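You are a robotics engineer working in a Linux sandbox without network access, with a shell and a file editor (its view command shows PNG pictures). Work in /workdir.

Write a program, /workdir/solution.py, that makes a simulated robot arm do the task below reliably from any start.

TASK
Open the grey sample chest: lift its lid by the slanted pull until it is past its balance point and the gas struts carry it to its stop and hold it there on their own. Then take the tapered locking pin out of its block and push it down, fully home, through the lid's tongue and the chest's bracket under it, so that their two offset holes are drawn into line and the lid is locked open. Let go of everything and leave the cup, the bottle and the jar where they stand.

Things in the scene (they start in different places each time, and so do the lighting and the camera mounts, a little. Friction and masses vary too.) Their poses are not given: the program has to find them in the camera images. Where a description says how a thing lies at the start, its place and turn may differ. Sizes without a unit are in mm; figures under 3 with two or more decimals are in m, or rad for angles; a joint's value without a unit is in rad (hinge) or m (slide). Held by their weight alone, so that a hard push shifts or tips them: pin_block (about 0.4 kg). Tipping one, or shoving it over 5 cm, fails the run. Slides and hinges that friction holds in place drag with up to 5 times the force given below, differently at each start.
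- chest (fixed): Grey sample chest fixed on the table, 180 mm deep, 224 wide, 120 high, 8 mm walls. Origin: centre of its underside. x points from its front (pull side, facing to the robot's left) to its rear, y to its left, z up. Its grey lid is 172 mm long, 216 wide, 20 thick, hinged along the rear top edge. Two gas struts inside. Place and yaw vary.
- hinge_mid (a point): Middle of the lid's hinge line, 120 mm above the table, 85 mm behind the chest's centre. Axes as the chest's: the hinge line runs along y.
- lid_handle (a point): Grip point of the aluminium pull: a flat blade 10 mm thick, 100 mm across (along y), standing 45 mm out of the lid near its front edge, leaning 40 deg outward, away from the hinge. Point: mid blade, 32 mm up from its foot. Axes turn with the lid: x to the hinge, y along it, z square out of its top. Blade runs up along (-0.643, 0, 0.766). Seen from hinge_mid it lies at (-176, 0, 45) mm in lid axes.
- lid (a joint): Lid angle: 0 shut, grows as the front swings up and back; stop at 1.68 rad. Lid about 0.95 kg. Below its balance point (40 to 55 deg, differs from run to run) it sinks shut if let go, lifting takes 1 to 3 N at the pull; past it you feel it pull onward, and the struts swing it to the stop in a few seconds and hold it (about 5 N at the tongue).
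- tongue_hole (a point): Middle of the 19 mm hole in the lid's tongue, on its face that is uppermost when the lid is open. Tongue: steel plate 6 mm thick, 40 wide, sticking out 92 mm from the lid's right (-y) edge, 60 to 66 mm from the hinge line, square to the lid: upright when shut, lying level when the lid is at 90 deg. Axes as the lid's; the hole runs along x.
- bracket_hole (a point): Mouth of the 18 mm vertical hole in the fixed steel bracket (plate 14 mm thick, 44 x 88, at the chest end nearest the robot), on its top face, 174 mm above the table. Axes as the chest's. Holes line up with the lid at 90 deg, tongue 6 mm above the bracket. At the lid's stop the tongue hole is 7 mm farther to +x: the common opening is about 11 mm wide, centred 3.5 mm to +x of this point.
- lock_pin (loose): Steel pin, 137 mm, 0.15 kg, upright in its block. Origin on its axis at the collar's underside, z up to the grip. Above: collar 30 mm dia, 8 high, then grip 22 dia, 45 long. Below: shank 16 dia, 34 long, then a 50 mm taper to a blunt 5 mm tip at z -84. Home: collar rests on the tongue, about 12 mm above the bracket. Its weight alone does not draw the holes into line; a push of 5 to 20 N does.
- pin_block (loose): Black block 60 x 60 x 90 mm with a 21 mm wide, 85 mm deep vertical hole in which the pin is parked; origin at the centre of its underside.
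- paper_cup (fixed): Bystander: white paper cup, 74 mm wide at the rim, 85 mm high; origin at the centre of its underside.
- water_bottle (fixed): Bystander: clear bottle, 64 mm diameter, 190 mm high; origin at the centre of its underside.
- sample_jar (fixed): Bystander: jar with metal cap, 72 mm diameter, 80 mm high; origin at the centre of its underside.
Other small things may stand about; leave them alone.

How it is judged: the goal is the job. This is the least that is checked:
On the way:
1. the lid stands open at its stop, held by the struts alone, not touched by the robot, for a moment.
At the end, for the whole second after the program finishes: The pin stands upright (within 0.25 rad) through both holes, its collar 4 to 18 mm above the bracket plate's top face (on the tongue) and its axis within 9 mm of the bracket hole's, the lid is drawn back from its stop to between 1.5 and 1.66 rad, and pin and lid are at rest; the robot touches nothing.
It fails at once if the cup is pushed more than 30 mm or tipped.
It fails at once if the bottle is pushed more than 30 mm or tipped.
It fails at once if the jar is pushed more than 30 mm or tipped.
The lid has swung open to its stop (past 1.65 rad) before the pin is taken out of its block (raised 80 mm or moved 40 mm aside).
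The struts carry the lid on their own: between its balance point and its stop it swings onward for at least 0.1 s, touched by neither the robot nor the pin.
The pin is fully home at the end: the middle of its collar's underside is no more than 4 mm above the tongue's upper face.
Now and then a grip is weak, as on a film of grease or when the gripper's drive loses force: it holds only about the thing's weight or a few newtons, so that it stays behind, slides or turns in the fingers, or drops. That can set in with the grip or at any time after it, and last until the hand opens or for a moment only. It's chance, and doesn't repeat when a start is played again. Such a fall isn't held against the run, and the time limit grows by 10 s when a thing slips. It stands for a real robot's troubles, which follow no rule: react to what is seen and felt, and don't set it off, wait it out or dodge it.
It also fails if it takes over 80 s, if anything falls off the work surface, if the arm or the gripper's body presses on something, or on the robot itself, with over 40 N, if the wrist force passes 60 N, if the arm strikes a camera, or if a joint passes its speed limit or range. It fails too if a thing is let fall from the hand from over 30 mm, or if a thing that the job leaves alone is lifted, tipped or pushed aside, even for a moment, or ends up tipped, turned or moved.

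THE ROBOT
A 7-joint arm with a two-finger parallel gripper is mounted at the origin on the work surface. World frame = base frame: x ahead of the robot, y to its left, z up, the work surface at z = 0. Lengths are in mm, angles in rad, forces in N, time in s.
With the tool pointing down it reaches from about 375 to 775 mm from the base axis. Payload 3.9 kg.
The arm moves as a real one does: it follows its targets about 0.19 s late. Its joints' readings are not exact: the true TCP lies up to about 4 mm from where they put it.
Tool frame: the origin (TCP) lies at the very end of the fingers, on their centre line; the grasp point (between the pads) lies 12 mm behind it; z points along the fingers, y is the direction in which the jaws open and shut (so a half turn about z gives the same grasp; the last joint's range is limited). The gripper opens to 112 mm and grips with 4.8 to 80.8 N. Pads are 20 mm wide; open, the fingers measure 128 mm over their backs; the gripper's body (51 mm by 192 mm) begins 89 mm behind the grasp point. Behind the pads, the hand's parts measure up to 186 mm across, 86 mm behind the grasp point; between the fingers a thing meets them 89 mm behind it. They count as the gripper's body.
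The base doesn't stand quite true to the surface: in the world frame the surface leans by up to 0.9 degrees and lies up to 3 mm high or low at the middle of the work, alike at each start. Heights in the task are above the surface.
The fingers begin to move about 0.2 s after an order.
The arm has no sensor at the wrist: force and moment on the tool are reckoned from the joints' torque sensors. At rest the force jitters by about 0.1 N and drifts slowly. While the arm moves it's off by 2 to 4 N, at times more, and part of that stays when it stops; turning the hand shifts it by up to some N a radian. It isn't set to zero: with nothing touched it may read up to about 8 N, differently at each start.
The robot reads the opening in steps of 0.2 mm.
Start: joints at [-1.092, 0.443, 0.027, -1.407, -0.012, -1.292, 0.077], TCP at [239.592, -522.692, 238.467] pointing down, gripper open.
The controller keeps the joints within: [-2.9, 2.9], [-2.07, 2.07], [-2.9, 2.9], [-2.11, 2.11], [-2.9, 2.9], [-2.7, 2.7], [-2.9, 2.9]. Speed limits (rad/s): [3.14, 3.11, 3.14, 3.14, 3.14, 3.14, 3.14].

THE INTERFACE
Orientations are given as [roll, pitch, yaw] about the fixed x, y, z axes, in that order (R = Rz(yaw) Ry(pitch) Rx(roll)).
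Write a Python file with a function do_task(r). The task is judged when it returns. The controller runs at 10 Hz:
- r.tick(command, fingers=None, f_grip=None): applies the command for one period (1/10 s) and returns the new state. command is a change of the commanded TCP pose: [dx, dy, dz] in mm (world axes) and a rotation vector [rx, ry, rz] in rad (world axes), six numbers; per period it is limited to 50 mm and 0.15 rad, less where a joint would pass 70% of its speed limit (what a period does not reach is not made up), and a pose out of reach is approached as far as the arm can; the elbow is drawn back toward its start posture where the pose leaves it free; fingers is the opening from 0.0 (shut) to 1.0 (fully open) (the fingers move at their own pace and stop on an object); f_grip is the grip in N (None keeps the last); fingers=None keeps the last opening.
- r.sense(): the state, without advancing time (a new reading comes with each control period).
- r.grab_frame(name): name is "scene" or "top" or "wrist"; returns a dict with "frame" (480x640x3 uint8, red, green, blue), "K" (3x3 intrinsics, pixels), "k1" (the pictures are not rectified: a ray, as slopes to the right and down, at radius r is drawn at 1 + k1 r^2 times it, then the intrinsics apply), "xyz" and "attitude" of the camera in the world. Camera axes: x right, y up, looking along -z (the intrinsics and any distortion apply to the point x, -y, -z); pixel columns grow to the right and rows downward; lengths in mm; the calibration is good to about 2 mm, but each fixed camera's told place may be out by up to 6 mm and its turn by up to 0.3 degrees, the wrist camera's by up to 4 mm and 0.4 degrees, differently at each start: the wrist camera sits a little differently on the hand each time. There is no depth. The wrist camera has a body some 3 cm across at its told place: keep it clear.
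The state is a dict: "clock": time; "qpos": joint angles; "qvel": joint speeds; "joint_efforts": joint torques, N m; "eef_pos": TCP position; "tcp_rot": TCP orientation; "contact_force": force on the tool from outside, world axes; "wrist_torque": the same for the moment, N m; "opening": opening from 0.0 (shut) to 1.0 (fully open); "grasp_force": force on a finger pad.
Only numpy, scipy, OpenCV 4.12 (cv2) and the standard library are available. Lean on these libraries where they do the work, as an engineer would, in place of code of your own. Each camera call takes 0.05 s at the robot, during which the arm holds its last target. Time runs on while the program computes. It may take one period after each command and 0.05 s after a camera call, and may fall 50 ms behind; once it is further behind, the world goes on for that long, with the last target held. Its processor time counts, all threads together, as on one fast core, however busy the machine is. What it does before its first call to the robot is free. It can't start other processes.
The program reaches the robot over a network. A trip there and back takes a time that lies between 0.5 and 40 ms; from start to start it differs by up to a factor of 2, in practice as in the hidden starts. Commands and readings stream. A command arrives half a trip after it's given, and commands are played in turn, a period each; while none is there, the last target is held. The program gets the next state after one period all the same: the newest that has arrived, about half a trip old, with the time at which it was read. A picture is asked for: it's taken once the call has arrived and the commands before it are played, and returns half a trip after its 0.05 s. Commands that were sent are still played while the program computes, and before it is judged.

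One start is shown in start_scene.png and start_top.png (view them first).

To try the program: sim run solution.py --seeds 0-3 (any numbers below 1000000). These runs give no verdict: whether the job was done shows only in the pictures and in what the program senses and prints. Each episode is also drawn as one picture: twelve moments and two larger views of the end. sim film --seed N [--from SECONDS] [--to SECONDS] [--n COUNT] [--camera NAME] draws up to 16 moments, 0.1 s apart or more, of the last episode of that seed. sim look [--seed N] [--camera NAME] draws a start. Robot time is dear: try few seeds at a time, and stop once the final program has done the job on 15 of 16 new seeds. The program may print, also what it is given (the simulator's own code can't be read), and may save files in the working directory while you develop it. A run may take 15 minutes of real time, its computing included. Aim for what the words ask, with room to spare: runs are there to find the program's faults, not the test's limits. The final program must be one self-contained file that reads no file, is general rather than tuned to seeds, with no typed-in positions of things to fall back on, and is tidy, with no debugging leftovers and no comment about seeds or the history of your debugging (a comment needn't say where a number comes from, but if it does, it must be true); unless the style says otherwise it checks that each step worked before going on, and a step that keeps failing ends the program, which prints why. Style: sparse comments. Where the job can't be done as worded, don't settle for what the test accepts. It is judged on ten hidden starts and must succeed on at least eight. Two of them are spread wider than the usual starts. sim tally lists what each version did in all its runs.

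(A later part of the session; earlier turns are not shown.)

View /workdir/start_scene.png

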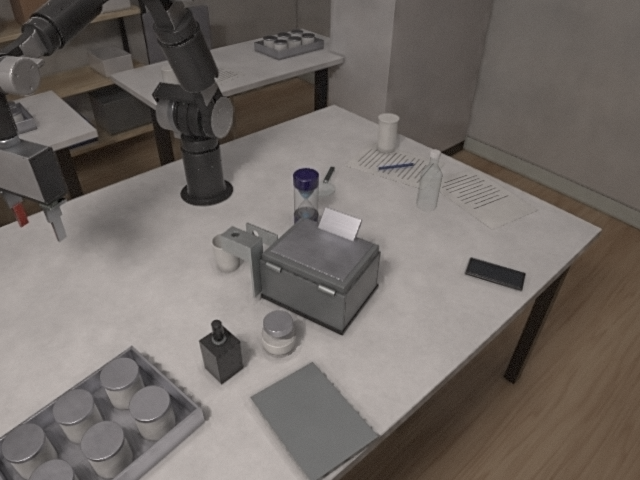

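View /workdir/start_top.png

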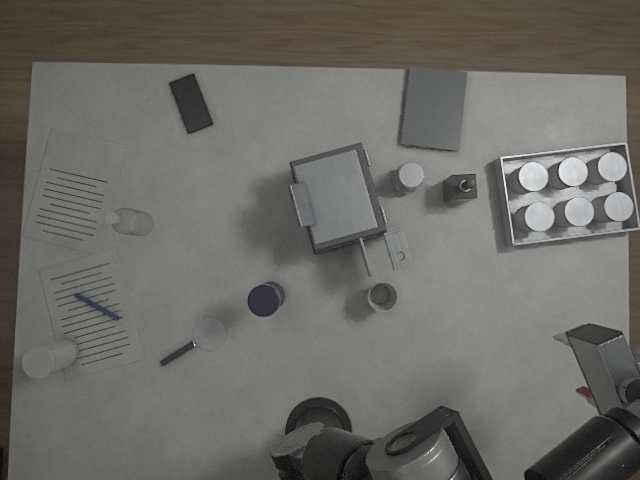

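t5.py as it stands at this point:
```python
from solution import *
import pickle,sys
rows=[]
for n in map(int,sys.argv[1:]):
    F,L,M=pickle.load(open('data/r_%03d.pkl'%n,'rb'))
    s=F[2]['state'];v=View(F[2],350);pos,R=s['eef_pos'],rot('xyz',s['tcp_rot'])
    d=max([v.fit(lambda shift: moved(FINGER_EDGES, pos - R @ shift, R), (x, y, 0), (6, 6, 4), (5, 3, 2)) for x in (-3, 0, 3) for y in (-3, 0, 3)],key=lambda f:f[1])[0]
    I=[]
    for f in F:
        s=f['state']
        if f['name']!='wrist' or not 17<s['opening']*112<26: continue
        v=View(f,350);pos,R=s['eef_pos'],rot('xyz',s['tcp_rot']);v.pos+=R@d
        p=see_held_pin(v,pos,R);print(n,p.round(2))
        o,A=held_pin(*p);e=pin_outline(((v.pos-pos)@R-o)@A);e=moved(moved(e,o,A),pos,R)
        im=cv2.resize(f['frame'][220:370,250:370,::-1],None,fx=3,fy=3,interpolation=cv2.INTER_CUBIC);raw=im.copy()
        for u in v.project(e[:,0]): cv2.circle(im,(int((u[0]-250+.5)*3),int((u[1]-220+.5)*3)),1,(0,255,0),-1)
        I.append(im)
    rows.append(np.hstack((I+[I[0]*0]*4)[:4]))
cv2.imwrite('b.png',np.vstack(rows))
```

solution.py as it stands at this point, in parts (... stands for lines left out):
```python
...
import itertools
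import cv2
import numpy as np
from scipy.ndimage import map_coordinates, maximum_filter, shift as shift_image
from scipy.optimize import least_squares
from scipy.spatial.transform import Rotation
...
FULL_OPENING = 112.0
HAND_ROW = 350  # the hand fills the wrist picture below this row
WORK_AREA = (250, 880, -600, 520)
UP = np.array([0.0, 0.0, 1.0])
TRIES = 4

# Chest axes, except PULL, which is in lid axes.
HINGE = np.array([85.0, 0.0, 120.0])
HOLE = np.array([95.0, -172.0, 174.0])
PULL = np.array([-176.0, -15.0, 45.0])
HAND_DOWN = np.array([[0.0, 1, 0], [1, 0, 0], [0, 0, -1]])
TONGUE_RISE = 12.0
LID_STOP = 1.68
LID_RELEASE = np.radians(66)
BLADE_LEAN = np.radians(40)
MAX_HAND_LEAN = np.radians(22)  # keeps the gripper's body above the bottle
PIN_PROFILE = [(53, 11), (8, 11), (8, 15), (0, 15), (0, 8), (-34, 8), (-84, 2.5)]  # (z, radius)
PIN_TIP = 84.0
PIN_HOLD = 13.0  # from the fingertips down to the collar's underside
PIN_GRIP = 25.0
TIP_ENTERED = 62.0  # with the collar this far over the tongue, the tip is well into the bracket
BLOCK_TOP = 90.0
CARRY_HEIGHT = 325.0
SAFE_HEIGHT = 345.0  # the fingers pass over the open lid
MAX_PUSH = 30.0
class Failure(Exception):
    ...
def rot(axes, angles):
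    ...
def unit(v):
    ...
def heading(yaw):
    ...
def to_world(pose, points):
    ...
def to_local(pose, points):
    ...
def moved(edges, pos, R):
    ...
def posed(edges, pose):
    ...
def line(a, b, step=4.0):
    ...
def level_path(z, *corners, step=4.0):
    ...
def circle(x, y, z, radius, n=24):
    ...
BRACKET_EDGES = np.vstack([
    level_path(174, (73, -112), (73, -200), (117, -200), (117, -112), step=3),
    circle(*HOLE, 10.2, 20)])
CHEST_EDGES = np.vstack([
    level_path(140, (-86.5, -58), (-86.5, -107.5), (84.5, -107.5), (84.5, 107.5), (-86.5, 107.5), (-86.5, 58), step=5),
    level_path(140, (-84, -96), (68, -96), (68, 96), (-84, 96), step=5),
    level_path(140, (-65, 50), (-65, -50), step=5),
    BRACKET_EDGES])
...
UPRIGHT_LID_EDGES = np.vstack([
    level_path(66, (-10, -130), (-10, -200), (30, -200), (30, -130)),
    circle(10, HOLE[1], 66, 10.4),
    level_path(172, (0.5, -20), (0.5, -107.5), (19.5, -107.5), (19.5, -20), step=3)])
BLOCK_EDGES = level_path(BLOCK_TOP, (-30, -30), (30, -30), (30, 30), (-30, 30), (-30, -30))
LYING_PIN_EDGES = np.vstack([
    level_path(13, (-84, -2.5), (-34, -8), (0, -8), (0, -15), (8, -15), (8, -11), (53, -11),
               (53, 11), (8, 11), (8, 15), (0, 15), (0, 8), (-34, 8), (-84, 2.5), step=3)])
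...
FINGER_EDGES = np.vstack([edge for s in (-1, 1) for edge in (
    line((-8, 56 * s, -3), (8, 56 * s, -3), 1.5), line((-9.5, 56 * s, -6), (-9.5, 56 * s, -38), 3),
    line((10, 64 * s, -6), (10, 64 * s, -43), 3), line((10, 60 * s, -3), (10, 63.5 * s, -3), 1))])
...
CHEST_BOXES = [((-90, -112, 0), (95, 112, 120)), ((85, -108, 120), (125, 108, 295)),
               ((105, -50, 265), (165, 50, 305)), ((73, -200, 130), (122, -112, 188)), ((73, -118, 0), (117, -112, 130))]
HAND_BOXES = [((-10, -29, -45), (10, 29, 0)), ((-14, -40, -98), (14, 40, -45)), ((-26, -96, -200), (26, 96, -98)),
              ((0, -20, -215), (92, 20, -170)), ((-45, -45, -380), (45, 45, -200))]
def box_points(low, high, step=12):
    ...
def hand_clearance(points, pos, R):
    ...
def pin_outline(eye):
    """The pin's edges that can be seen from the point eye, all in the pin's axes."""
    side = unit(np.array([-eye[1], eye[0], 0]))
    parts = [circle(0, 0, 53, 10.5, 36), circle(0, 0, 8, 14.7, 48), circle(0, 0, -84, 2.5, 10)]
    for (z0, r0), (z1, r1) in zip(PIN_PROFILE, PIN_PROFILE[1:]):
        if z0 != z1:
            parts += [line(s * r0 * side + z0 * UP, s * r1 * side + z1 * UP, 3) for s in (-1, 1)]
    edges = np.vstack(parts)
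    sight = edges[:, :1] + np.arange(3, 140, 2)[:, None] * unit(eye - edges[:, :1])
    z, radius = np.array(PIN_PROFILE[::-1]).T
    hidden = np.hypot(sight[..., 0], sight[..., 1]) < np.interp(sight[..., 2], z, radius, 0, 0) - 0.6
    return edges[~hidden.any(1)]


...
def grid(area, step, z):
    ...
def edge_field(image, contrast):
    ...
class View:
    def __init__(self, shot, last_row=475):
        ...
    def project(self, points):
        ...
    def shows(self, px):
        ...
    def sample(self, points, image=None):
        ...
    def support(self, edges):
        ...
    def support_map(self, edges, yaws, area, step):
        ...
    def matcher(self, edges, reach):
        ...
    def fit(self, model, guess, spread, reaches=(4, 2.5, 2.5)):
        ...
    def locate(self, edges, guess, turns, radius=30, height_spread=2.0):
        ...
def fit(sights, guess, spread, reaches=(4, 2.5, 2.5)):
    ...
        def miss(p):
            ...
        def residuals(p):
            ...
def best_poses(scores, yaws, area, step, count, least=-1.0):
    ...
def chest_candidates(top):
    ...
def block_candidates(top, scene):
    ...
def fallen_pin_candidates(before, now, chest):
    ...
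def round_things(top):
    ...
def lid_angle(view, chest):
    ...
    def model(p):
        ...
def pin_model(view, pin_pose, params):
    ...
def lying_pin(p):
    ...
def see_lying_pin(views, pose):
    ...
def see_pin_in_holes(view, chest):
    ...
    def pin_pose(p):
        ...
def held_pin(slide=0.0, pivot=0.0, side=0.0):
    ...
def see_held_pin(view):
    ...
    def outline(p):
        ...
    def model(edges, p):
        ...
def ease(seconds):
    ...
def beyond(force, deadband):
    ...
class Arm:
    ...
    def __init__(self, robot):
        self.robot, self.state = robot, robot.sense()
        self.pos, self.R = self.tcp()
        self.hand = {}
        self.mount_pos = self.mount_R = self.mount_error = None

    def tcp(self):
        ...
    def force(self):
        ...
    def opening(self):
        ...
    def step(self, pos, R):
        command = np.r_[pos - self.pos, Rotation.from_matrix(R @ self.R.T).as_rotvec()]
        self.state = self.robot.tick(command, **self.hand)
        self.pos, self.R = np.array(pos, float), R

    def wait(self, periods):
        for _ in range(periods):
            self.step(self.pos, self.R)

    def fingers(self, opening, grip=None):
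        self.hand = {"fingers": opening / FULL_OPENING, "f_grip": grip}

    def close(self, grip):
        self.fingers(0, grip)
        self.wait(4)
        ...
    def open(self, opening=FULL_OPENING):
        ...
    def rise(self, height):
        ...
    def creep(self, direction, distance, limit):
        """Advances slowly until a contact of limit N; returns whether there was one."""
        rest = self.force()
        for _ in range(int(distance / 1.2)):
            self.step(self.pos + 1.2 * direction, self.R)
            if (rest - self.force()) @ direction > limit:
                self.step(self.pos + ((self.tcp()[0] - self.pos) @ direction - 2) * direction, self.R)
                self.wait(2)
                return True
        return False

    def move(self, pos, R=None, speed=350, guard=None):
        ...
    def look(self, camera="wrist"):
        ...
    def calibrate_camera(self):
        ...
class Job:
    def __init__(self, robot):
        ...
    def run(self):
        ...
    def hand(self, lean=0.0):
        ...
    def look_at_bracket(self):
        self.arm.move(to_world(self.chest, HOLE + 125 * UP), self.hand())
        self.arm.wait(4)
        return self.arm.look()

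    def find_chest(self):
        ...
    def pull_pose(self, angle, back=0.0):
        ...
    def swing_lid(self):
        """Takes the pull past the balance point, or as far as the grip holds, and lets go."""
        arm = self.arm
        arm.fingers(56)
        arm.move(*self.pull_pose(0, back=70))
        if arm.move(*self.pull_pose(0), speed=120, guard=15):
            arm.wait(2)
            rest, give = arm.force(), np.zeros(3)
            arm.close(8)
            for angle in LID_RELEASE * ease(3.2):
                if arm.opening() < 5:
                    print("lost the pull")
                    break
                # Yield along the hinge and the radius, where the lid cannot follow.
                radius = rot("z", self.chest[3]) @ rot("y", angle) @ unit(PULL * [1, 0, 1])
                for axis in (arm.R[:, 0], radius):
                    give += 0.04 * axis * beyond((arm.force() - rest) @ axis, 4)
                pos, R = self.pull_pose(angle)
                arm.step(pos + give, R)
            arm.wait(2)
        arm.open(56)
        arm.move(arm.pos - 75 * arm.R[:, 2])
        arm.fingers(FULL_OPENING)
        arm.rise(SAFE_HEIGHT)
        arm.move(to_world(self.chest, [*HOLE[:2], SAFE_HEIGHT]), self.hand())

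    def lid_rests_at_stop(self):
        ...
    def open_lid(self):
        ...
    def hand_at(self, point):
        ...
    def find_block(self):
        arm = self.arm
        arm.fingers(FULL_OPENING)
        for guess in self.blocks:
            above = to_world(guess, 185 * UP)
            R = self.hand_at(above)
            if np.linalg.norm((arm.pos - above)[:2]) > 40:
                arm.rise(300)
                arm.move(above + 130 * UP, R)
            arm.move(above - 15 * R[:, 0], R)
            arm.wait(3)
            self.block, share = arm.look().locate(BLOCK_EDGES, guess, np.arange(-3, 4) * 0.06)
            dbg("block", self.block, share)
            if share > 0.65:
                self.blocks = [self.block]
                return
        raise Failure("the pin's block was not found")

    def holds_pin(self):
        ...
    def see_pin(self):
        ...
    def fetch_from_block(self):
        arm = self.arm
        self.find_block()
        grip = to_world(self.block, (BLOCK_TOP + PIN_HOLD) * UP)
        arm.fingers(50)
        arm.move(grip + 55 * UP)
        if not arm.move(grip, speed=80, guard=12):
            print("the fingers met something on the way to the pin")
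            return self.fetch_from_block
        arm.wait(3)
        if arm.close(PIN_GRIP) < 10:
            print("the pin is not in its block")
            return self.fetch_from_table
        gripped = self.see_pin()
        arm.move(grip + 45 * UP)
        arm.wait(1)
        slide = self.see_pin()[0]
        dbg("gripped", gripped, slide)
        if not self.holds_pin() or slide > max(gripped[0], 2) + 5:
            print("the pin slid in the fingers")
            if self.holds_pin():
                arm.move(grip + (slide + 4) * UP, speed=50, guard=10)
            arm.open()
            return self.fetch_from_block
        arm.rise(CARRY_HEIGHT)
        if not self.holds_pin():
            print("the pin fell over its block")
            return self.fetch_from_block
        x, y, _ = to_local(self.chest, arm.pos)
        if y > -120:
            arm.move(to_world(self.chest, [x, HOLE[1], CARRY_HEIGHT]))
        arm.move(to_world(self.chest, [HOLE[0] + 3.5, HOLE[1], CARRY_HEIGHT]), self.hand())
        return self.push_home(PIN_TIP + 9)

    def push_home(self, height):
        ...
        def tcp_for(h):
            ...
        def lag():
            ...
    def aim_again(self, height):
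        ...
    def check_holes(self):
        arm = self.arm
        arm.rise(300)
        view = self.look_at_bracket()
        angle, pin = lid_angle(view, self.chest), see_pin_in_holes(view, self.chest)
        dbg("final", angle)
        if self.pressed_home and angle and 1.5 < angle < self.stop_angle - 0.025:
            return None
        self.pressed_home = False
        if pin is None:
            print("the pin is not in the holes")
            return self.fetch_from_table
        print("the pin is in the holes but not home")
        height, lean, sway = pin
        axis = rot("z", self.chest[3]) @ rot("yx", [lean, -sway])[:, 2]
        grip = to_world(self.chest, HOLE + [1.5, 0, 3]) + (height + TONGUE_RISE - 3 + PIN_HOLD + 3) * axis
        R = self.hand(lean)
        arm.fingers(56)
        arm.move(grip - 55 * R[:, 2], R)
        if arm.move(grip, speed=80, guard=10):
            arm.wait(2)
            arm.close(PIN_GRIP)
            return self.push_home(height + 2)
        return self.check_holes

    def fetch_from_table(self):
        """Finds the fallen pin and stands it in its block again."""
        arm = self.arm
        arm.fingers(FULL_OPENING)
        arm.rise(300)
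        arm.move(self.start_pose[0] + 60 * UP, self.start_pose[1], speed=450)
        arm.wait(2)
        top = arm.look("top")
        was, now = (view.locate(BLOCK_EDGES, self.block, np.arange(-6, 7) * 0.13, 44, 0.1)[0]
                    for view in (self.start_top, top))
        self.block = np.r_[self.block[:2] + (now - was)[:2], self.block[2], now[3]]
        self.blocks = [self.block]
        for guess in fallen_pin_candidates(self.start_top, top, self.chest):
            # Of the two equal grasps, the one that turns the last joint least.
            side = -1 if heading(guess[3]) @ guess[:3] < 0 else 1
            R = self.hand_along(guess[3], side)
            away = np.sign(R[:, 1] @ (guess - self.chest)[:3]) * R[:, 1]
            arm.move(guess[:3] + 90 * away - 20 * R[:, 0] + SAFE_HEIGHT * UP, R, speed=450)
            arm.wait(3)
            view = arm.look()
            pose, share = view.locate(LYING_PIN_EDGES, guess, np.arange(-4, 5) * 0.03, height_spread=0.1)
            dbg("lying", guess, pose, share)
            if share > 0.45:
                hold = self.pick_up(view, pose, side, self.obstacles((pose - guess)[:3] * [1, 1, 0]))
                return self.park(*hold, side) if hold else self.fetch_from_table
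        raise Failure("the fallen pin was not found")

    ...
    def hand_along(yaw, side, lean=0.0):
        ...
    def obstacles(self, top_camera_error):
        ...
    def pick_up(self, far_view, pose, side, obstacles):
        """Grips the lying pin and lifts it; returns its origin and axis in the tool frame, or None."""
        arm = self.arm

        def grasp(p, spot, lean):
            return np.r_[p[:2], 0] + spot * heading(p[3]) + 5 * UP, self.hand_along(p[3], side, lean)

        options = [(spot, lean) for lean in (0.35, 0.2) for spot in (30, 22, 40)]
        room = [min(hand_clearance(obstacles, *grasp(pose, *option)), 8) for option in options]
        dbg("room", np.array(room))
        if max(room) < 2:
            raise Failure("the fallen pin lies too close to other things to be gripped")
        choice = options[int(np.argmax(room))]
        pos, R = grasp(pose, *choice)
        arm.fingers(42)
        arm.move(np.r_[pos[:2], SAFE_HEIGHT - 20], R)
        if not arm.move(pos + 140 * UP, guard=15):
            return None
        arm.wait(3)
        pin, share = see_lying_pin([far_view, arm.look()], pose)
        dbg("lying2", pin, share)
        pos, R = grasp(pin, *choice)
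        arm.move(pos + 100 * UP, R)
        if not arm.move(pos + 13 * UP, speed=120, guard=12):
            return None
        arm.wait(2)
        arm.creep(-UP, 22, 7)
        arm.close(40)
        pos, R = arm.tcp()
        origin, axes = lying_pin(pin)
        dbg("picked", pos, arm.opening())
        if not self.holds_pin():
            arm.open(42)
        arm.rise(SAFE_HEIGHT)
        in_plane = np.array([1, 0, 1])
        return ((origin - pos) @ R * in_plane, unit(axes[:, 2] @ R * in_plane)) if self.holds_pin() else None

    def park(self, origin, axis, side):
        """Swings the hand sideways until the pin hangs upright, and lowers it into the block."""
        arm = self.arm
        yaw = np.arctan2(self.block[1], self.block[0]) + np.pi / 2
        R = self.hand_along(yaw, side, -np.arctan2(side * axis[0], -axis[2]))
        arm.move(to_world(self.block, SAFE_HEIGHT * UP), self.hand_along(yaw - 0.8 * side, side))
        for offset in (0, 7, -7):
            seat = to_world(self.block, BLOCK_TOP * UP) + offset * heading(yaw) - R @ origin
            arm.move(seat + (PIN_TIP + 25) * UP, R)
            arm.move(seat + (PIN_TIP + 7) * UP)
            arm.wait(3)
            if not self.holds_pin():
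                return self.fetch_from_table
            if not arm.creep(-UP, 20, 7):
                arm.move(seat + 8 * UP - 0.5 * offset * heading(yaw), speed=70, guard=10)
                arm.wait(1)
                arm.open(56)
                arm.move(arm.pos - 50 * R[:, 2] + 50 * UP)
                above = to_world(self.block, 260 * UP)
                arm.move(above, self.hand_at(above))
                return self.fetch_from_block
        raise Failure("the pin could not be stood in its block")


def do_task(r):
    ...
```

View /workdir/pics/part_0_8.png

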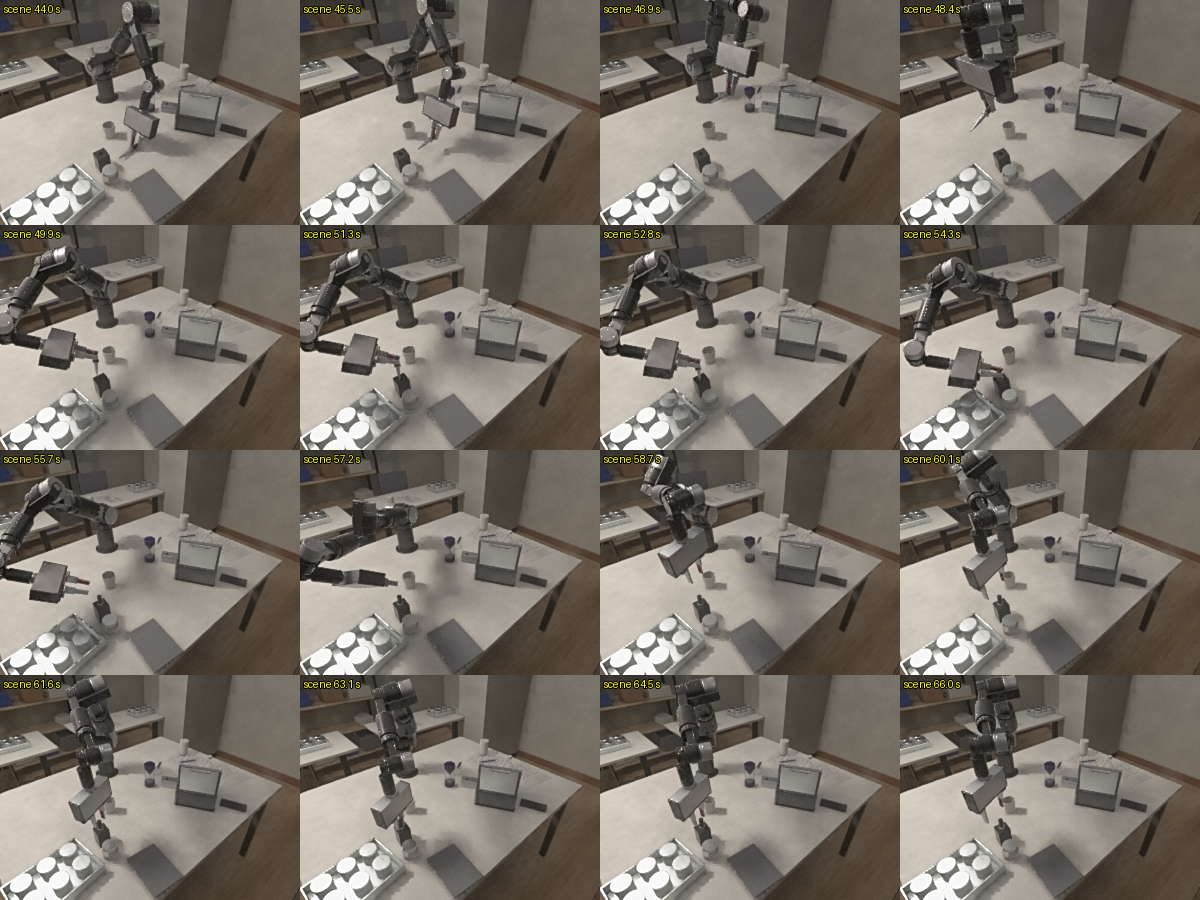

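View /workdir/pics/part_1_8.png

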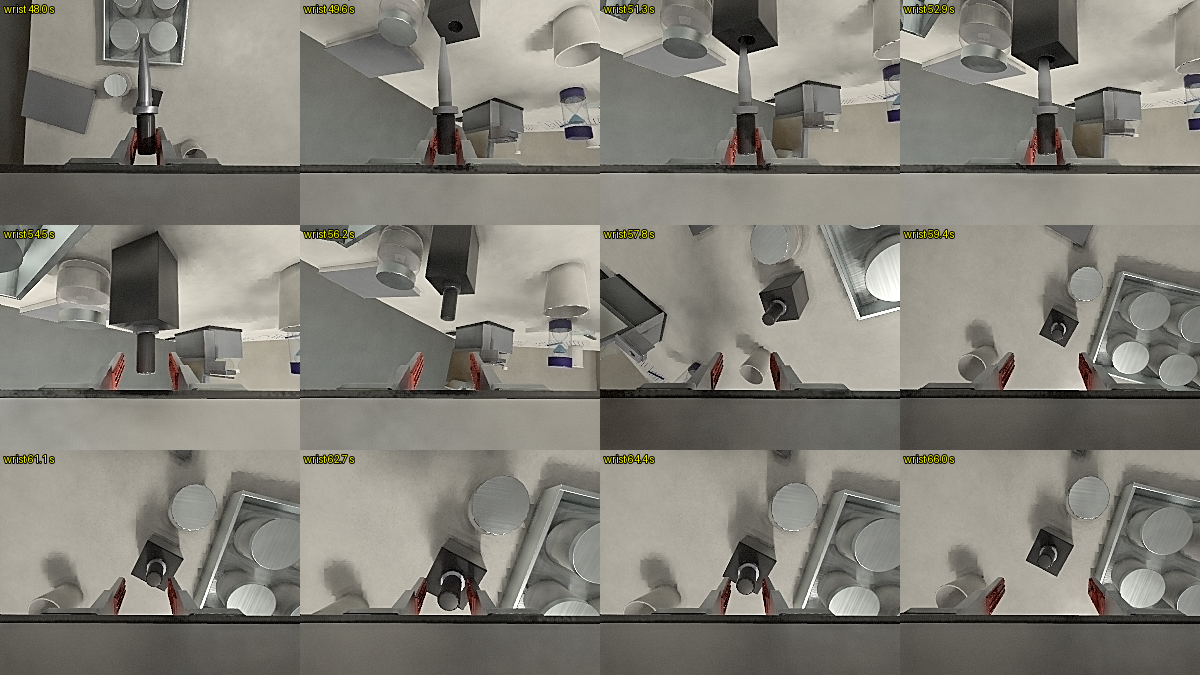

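```bash
cd /workdir; cat > chk.py <<'E'
import sys,pickle,numpy as np
np.set_printoptions(suppress=True,linewidth=200)
for n in sys.argv[1:]:
    F,L,M=pickle.load(open('data/r_%03d.pkl'%int(n),'rb'))
    Q=np.array([s['qpos'] for s in L]);V=np.abs([s['qvel'] for s in L]);T=np.array([s['clock'] for s in L]);P=np.array([s['eef_pos'] for s in L]);Fo=np.array([s['contact_force'] for s in L])
    i=Q[:,3].argmax();j=V.max(1).argmax();o=np.array([s['opening']*112 for s in L]);lid=(o<25)&(T<15)&(T>6);k=np.flatnonzero(lid)
    print(n,'q4max %.2f t %.1f r %.0f z %.0f q4min %.2f'%(Q[i,3],T[i],np.hypot(*P[i,:2]),P[i,2],Q[:,3].min()),'vmax %.2f j%d t %.1f'%(V[j].max(),V[j].argmax()+1,T[j]),'lidF %.1f'%np.linalg.norm(Fo[lid]-Fo[k[0]-3],axis=1).max(),'o',o[k[2]].round(1),o[k[-4]].round(1))
E
python3 chk.py 1 2 3 4 5 6 7 8 9 10
```

```text
1 q4max -0.74 t 13.5 r 663 z 353 q4min -1.70 vmax 0.82 j4 t 14.0 lidF 16.6 o 17.8 10.2
2 q4max -0.66 t 13.6 r 651 z 354 q4min -1.72 vmax 0.93 j4 t 14.1 lidF 15.0 o 17.5 10.2
3 q4max -0.68 t 13.7 r 677 z 355 q4min -1.80 vmax 0.80 j4 t 14.3 lidF 17.1 o 17.8 10.2
4 q4max -0.17 t 14.1 r 695 z 349 q4min -1.89 vmax 1.84 j3 t 14.0 lidF 12.7 o 17.3 10.2
5 q4max -0.32 t 13.6 r 701 z 356 q4min -1.64 vmax 1.09 j4 t 14.0 lidF 13.9 o 17.5 10.2
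6 q4max -0.40 t 13.0 r 692 z 358 q4min -1.63 vmax 1.09 j4 t 13.4 lidF 18.0 o 17.8 10.2
7 q4max -0.97 t 13.2 r 603 z 356 q4min -1.81 vmax 0.82 j7 t 5.4 lidF 13.5 o 17.5 10.4
8 q4max -0.97 t 13.9 r 603 z 356 q4min -1.81 vmax 1.06 j7 t 34.0 lidF 13.4 o 17.5 10.4
9 q4max -0.41 t 13.6 r 693 z 352 q4min -1.73 vmax 1.09 j4 t 14.0 lidF 14.2 o 17.8 10.2
10 q4max -0.69 t 13.2 r 590 z 358 q4min -2.01 vmax 1.41 j7 t 32.9 lidF 12.7 o 18.0 10.2
```

```bash
cd /workdir; python3 - <<'E'
s=open('solution.py').read()
def rep(a,b,n=1):
    global s
    assert s.count(a)==n,(s.count(a),a); s=s.replace(a,b)
rep("[-176.0, -15.0, 45.0]","[-176.0, -25.0, 45.0]")
rep("arm.move(arm.pos - 75 * arm.R[:, 2])\n        arm.fingers(FULL_OPENING)\n        arm.rise(SAFE_HEIGHT)","arm.move(arm.pos - 62 * arm.R[:, 2] - 40 * arm.R[:, 0])\n        arm.rise(SAFE_HEIGHT - 5)")
rep("arm.move(to_world(self.chest, [*HOLE[:2], SAFE_HEIGHT]), self.hand())","arm.move(to_world(self.chest, [*HOLE[:2], SAFE_HEIGHT]), self.hand())\n        arm.fingers(FULL_OPENING)")
rep('''        self.hand = {}
''','''        self.hand = {}
        self.capped = False
''')
rep('''        self.pos, self.R = np.array(pos, float), R

''','''        self.pos, self.R = np.array(pos, float), R
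        self.capped |= np.abs(self.state["qvel"]).max() > 1.9

''')
rep('''    def fingers(self''','''    def settle(self):
        """Comes to rest in free space, making up any motion that the controller has cut short."""
        self.wait(4)
        pos, R = self.tcp()
        turn = Rotation.from_matrix(R @ self.R.T).magnitude()
        if self.capped or np.linalg.norm(pos - self.pos) > 6 or turn > 0.03:
            dbg("resync", pos - self.pos, turn, self.capped)
            self.wait(3)
            goal = self.pos, self.R
            self.pos, self.R = self.tcp()
            self.capped = False
            self.move(*goal)
            self.wait(4)

    def fingers(self''')
rep('''self.hand())
        self.arm.wait(4)
        return self.arm.look()''','''self.hand())
        self.arm.settle()
        return self.arm.look()''')
rep('''        arm.move(*self.pull_pose(0, back=70))
''','''        arm.move(*self.pull_pose(0, back=70))
        arm.settle()
''')
rep('''R[:, 0], R)
            arm.wait(3)''','''R[:, 0], R)
            arm.settle()''')
rep('''R, speed=450)
            arm.wait(3)''','''R, speed=450)
            arm.settle()''')
rep('''            return None
        arm.wait(3)''','''            return None
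        arm.settle()''')
rep('''            arm.move(seat + (PIN_TIP + 25) * UP, R)
            arm.move(seat + (PIN_TIP + 7) * UP)
            arm.wait(3)
''','''            arm.move(seat + (PIN_TIP + 25) * UP, R)
            arm.settle()
            arm.move(seat + (PIN_TIP + 7) * UP)
            arm.wait(1)
''')
rep("        gripped = self.see_pin()\n","")
rep('dbg("gripped", gripped, slide)','dbg("gripped", slide)')
rep("slide > max(gripped[0], 2) + 5","slide > 8")
rep("@ direction - 2) * direction","@ direction - 3) * direction")
rep("seat + 8 * UP","seat + 16 * UP")
rep('''                arm.move(above, self.hand_at(above))
''','''                arm.move(above, self.hand_along(yaw - 0.8 * side, side))
''')
open('solution.py','w').write(s)
E
cat solution.py rec.py > dev.py; sim run dev.py --seeds 20-27 | grep -v drawn
```

```text
seed 20: ran (39.63 s, 1.97 s of it while the program computed)
  peaks (forces smoothed over 0.04 s; joint_speed as a share of its limit): {'wrist_N': 30.04, 'joint_speed': 0.3}
  printed:
    4.4 chest [605.356  21.816   0.538  -1.174] [605.366  21.83    0.538  -1.174] 0.815 [-0.435 -0.1    2.718]
    15.9 lid 1.685
    16.4 lid 1.678
    16.8 lid 1.685
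    17.3 lid 1.685
    20.4 block [ 540.903 -324.043    2.062    1.022] 1.0
    24.0 gripped 2.564
    26.9 hold [ 2.963 -0.018  0.238] 21.311
    35.9 push 0.262 [ 0.    -1.171  0.   ] 3
    38.1 standing [-2.173  0.122  0.012  1.435 -0.519] 0.53 0.885
    38.1 final 1.645
    The lid is locked open.
    data/r_012.pkl
seed 21: ran (40.85 s, 2.16 s of it while the program computed)
  peaks (forces smoothed over 0.04 s; joint_speed as a share of its limit): {'wrist_N': 30.41, 'joint_speed': 0.23}
  printed:
    5.0 chest [633.883  80.4     1.556  -1.438] [633.933  80.39    1.556  -1.438] 0.81 [-1.735 -0.427  2.006]
    16.6 lid 1.675
    17.0 lid 1.666
    17.5 lid 1.665
    21.0 block [ 496.054 -383.893    2.403    1.155] 1.0
    24.6 gripped 1.715
    27.9 hold [ 1.821 -0.024 -0.08 ] 21.311
    37.1 push -2.673 [-1.805  1.807  0.   ] 3
    39.3 standing [ 6.333  0.088  0.043 -1.252 -0.633] 0.437 0.825
    39.3 final 1.627
    The lid is locked open.
    data/r_014.pkl
seed 22: ran (38.96 s, 1.24 s of it while the program computed)
  peaks (forces smoothed over 0.04 s; joint_speed as a share of its limit): {'wrist_N': 30.73, 'joint_speed': 0.35}
  printed:
    3.6 chest [581.556 -42.378   0.94   -1.099] [581.72  -42.287   0.94   -1.099] 0.738 [ 0.72  -0.695 -0.34 ]
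    15.2 lid 1.678
    15.6 lid 1.679
    19.4 block [ 570.674 -291.623    1.814    0.641] 1.0
    23.1 gripped -0.2
    26.6 hold [-1.792 -0.054  0.111] 21.311
    35.3 push 4.278 [-1.427 -0.185  0.   ] 3
    37.4 standing [-2.352  0.126  0.005 -0.76  -0.322] 0.493 0.854
    37.4 final 1.634
    The lid is locked open.
    data/r_011.pkl
seed 23: ran (39.61 s, 1.75 s of it while the program computed)
  peaks (forces smoothed over 0.04 s; joint_speed as a share of its limit): {'wrist_N': 30.97, 'joint_speed': 0.26}
  printed:
    4.2 chest [616.051  48.499   0.735  -1.427] [616.172  48.46    0.735  -1.427] 0.806 [ 0.48  -0.468  4.235]
    15.9 lid 1.666
    16.4 lid 1.667
    19.4 block [ 543.658 -254.816    2.069    0.01 ] 1.0
    23.1 gripped 3.581
    26.8 hold [ 3.913 -0.019  0.086] 21.311
    36.0 push 0.164 [-0.209  0.446  0.   ] 3
    38.1 standing [ 0.991  0.109  0.034  0.067 -0.408] 0.591 0.806
    38.1 final 1.633
    The lid is locked open.
    data/r_013.pkl
seed 24: ran (37.7 s, 1.68 s of it while the program computed)
  peaks (forces smoothed over 0.04 s; joint_speed as a share of its limit): {'wrist_N': 34.05, 'joint_speed': 0.27}
  printed:
    4.1 chest [654.762   7.154  -0.223  -1.186] [654.8     7.178  -0.223  -1.186] 0.78 [-3.6    3.066 -0.36 ]
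    15.7 lid 1.686
    16.1 lid 1.686
    18.8 block [ 496.431 -238.169    1.301    1.228] 1.0
    22.6 gripped 6.581
    25.0 hold [ 5.982 -0.046  0.184] 21.311
    33.9 push 0.388 [-0.801 -0.617  0.   ] 3
    36.1 standing [-1.879  0.102  0.019  0.387 -0.888] 0.59 0.808
    36.1 final 1.631
    The lid is locked open.
    data/r_015.pkl
seed 25: ran (39.15 s, 1.95 s of it while the program computed)
  peaks (forces smoothed over 0.04 s; joint_speed as a share of its limit): {'wrist_N': 26.44, 'joint_speed': 0.26}
  printed:
    4.5 chest [646.076  66.758   1.276  -1.269] [646.028  66.713   1.276  -1.269] 0.814 [1.096 2.62  1.304]
    16.1 lid 1.682
    16.6 lid 1.683
    19.9 block [ 414.68  -387.623    3.566    0.083] 1.0
    23.6 gripped 1.764
    26.8 hold [-2.624 -0.002 -0.422] 21.311
    35.3 push -2.235 [-0.181  0.     0.   ] 3
    37.6 standing [-2.422  0.094  0.007  0.042 -0.309] 0.576 0.865
    37.6 final 1.636
    The lid is locked open.
    data/r_016.pkl
seed 26: ran (38.94 s, 1.77 s of it while the program computed)
  peaks (forces smoothed over 0.04 s; joint_speed as a share of its limit): {'wrist_N': 26.97, 'joint_speed': 0.27}
  printed:
    4.2 chest [636.156  49.076   1.155  -1.065] [636.171  49.041   1.155  -1.065] 0.905 [2.547 1.073 2.072]
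    15.8 lid 1.684
    16.2 lid 1.681
    19.4 block [ 468.181 -349.536    2.405    0.964] 1.0
    23.2 gripped 3.801
    26.1 hold [ 0.309 -0.009  0.225] 21.311
    35.1 push -3.069 [ 0.386 -0.13   0.   ] 3
    37.3 standing [ 0.157  0.101  0.044  0.832 -1.216] 0.494 0.74
    37.3 final 1.632
    The lid is locked open.
    data/r_018.pkl
seed 27: ran (40.73 s, 1.68 s of it while the program computed)
  peaks (forces smoothed over 0.04 s; joint_speed as a share of its limit): {'wrist_N': 28.96, 'joint_speed': 0.22}
  printed:
    4.8 chest [627.384 184.997   0.946  -1.298] [627.555 185.088   0.946  -1.298] 0.773 [-0.939 -2.661 -0.158]
    16.4 lid 1.674
    16.8 lid 1.673
    20.5 block [ 420.032 -339.096    1.998    0.906] 1.0
    24.2 gripped 0.043
    27.5 hold [ 0.415 -0.05   0.033] 21.311
    37.0 push -3.778 [-1.694  0.114  0.   ] 3
    39.2 standing [ 2.314  0.075  0.025 -0.549  0.327] 0.593 0.806
    39.2 final 1.627
    The lid is locked open.
    data/r_017.pkl
8 run
```

```bash
cd /workdir; cat > t5.py <<'E'
from solution import *
import pickle,sys
np.set_printoptions(suppress=True,precision=3)
rows=[]
class Rb:
    def __init__(s,f): s.f=f
    def sense(s): return s.f['state']
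    def grab_frame(s,n): return s.f
for n in map(int,sys.argv[1:]):
    F,L,M=pickle.load(open('data/r_%03d.pkl'%n,'rb'))
    rb=Rb(F[2]);a=Arm(rb);a.calibrate_camera()
    I=[];out=[]
    for f in [f for f in F if f['name']=='wrist' and 17<f['state']['opening']*112<26][-3:]:
        rb.f=f;v=a.look();pos,R=v.tool
        p=see_held_pin(v);o,A=held_pin(*p);out+=[p,(o-84*A[:,2])[:2]]
        e=pin_outline(((v.pos-pos)@R-o)@A);e=moved(moved(e,o,A),pos,R)
        im=cv2.resize(f['frame'][220:370,260:360,::-1],None,fx=4,fy=4,interpolation=cv2.INTER_CUBIC);raw=im.copy()
        for u in v.project(e[::2,0]): cv2.circle(im,(int((u[0]-260+.5)*4),int((u[1]-220+.5)*4)),1,(0,255,0),-1)
        for u in v.project(pos+R@np.array([2.5,0,97]))[None]: cv2.circle(im,(int((u[0]-260+.5)*4),int((u[1]-220+.5)*4)),2,(0,0,255),-1)
        I.append(im)
    print(n,*out)
    rows.append(I[1])
rows=rows[:8];cv2.imwrite('b.png',np.vstack([np.hstack(rows[:4]),np.hstack(rows[4:8])]))
E
python3 t5.py 11 12 13 14 15 16 17 18
```

View /workdir/b.png

```text
11 [-0.2   -0.027  0.03 ] [-2.981  0.03 ] [-1.792 -0.054  0.111] [-5.931  0.111] [-3.908 -0.12   0.101] [-12.795   0.101]
12 [ 2.564 -0.031  0.189] [-3.544  0.189] [ 2.963 -0.018  0.238] [-2.051  0.238] [ 0.669 -0.064  0.491] [-7.097  0.491]
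13 [ 3.581 -0.022  0.096] [-2.559  0.096] [ 3.913 -0.019  0.086] [-2.162  0.086] [ 0.661 -0.091  0.514] [-10.199   0.514]
14 [ 1.715 -0.027  0.098] [-2.994  0.098] [ 1.821 -0.024 -0.08 ] [-2.703 -0.08 ] [ 1.149 -0.052  0.226] [-5.834  0.226]
15 [ 6.581 -0.029  0.157] [-3.423  0.157] [ 5.982 -0.046  0.184] [-5.325  0.184] [ 5.094 -0.092  0.526] [-10.629   0.526]
16 [ 1.764 -0.031  0.165] [-3.541  0.165] [-2.624 -0.002 -0.422] [-0.223 -0.422] [ 1.846 -0.037  0.399] [-4.129  0.399]
17 [ 0.043 -0.056  0.032] [-6.202  0.032] [ 0.415 -0.05   0.033] [-5.618  0.033] [ 1.527 -0.066  0.326] [-7.475  0.326]
18 [3.801 0.02  0.364] [2.302 0.364] [ 0.309 -0.009  0.225] [-1.016  0.225] [ 2.572 -0.029  0.675] [-3.322  0.675]
```

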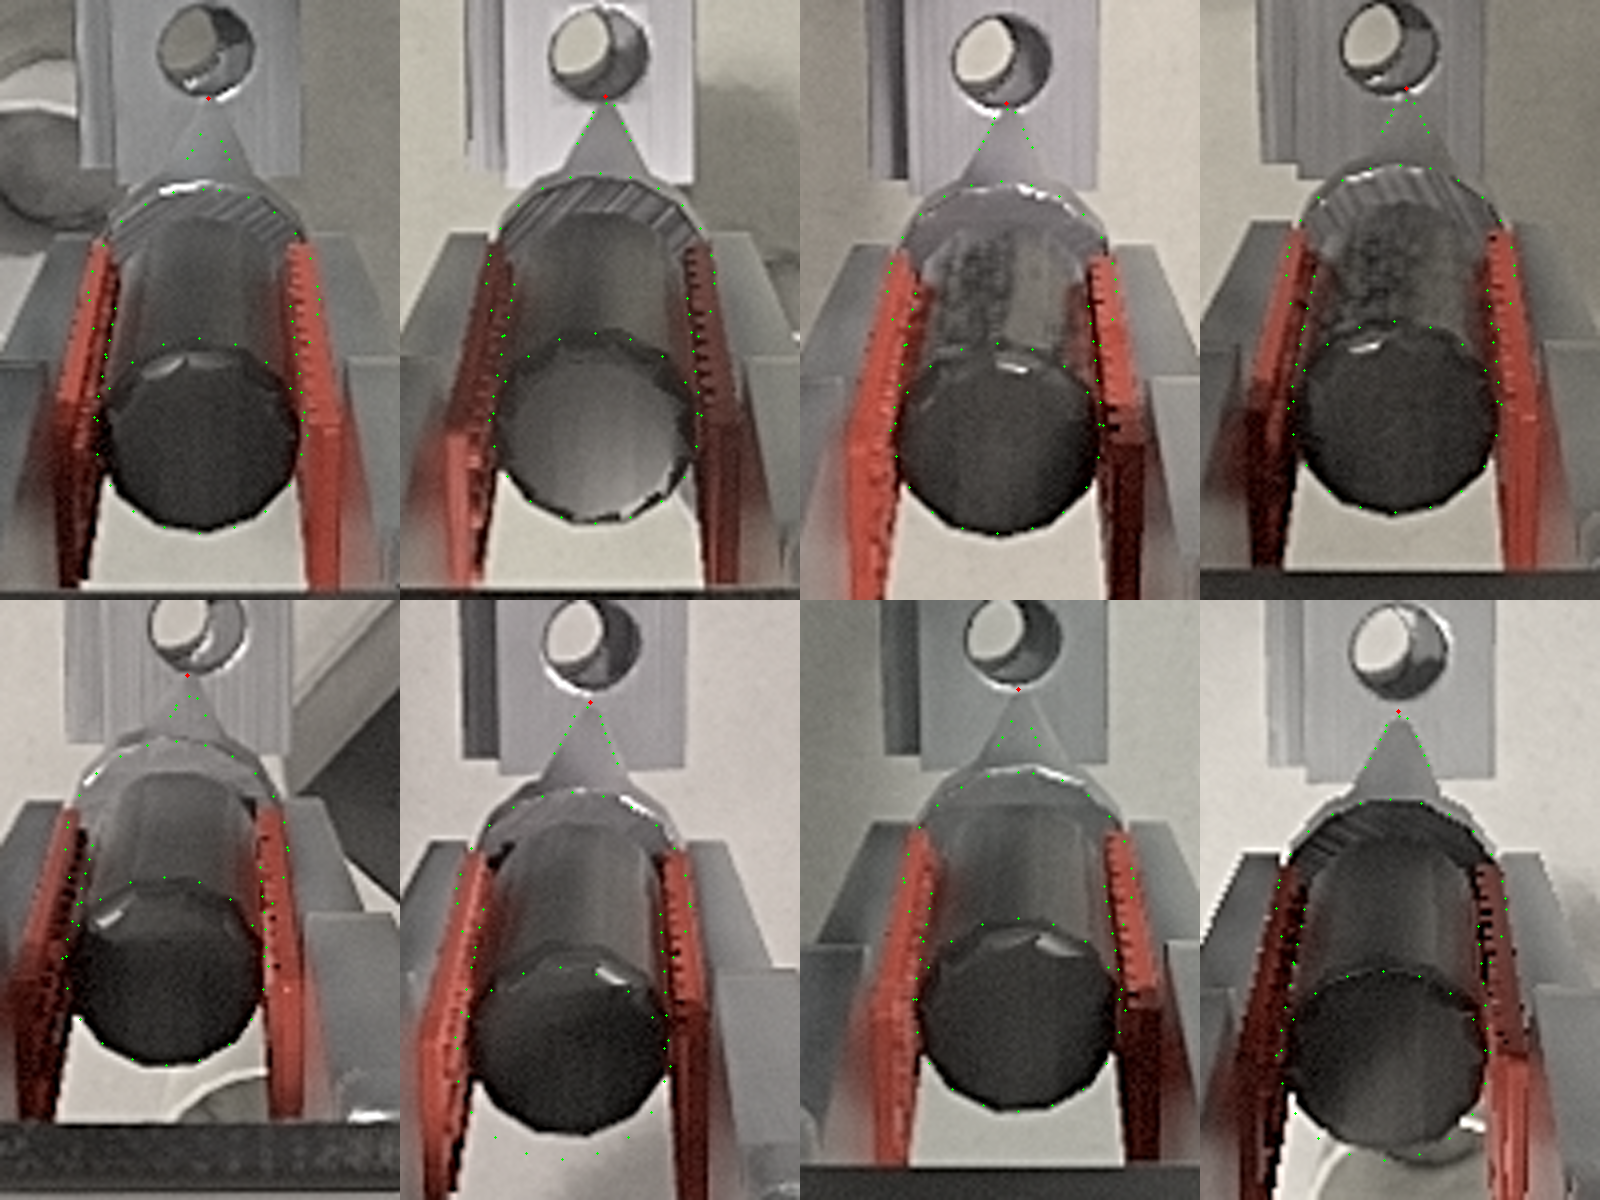

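```bash
cd /workdir; cat > t9.py <<'E'
import pickle,sys,numpy as np
np.set_printoptions(suppress=True,precision=3,linewidth=200)
src=open('solution.py').read()
class Rb:
    def __init__(s,f): s.f=f
    def sense(s): return s.f['state']
    def grab_frame(s,n): return s.f
G={};exec(src,G);V=[]
for n in [1,2,3,4]+list(range(11,19)):
    F,L,M=pickle.load(open('data/r_%03d.pkl'%n,'rb'))
    rb=Rb(F[2]);a=G['Arm'](rb);a.calibrate_camera()
    for f in [f for f in F if f['name']=='wrist' and 17<f['state']['opening']*112<26][-3:-1]:
        rb.f=f;V.append(a.look())
for top,col,extra in [("53, 10.5","8, 14.7",""),("52.5, 10.2","8, 14.2",""),("53, 10.0","8, 13.8",""),("52.5, 10.2","8, 14.2",", circle(0, 0, 0, 14.4, 48)"),("53, 10","8, 13.8",", circle(0, 0, 0.5, 14.2, 48)")]:
    G={};exec(src.replace("53, 10.5",top).replace("8, 14.7, 48)",col+", 48)"+extra),G)
    P=np.array([G['see_held_pin'](v) for v in V]);print(top,col,extra,P.mean(0),P.std(0),P.min(0),P.max(0))
E
python3 t9.py
```

```text
53, 10.5 8, 14.7  [ 1.769 -0.024  0.106] [2.388 0.024 0.179] [-3.547 -0.059 -0.422] [6.581 0.042 0.474]
52.5, 10.2 8, 14.2  [ 1.253 -0.026  0.102] [1.946 0.049 0.206] [-2.878 -0.153 -0.266] [4.824 0.071 0.687]
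53, 10.0 8, 13.8  [ 0.502 -0.047  0.085] [3.819 0.064 0.286] [-8.74  -0.178 -0.578] [5.811 0.071 0.643]
52.5, 10.2 8, 14.2 , circle(0, 0, 0, 14.4, 48) [ 1.204 -0.025  0.127] [2.115 0.037 0.178] [-2.417 -0.16  -0.2  ] [6.004 0.007 0.696]
53, 10 8, 13.8 , circle(0, 0, 0.5, 14.2, 48) [ 2.305 -0.018  0.106] [2.171 0.031 0.22 ] [-2.006 -0.148 -0.324] [6.335 0.026 0.581]
```

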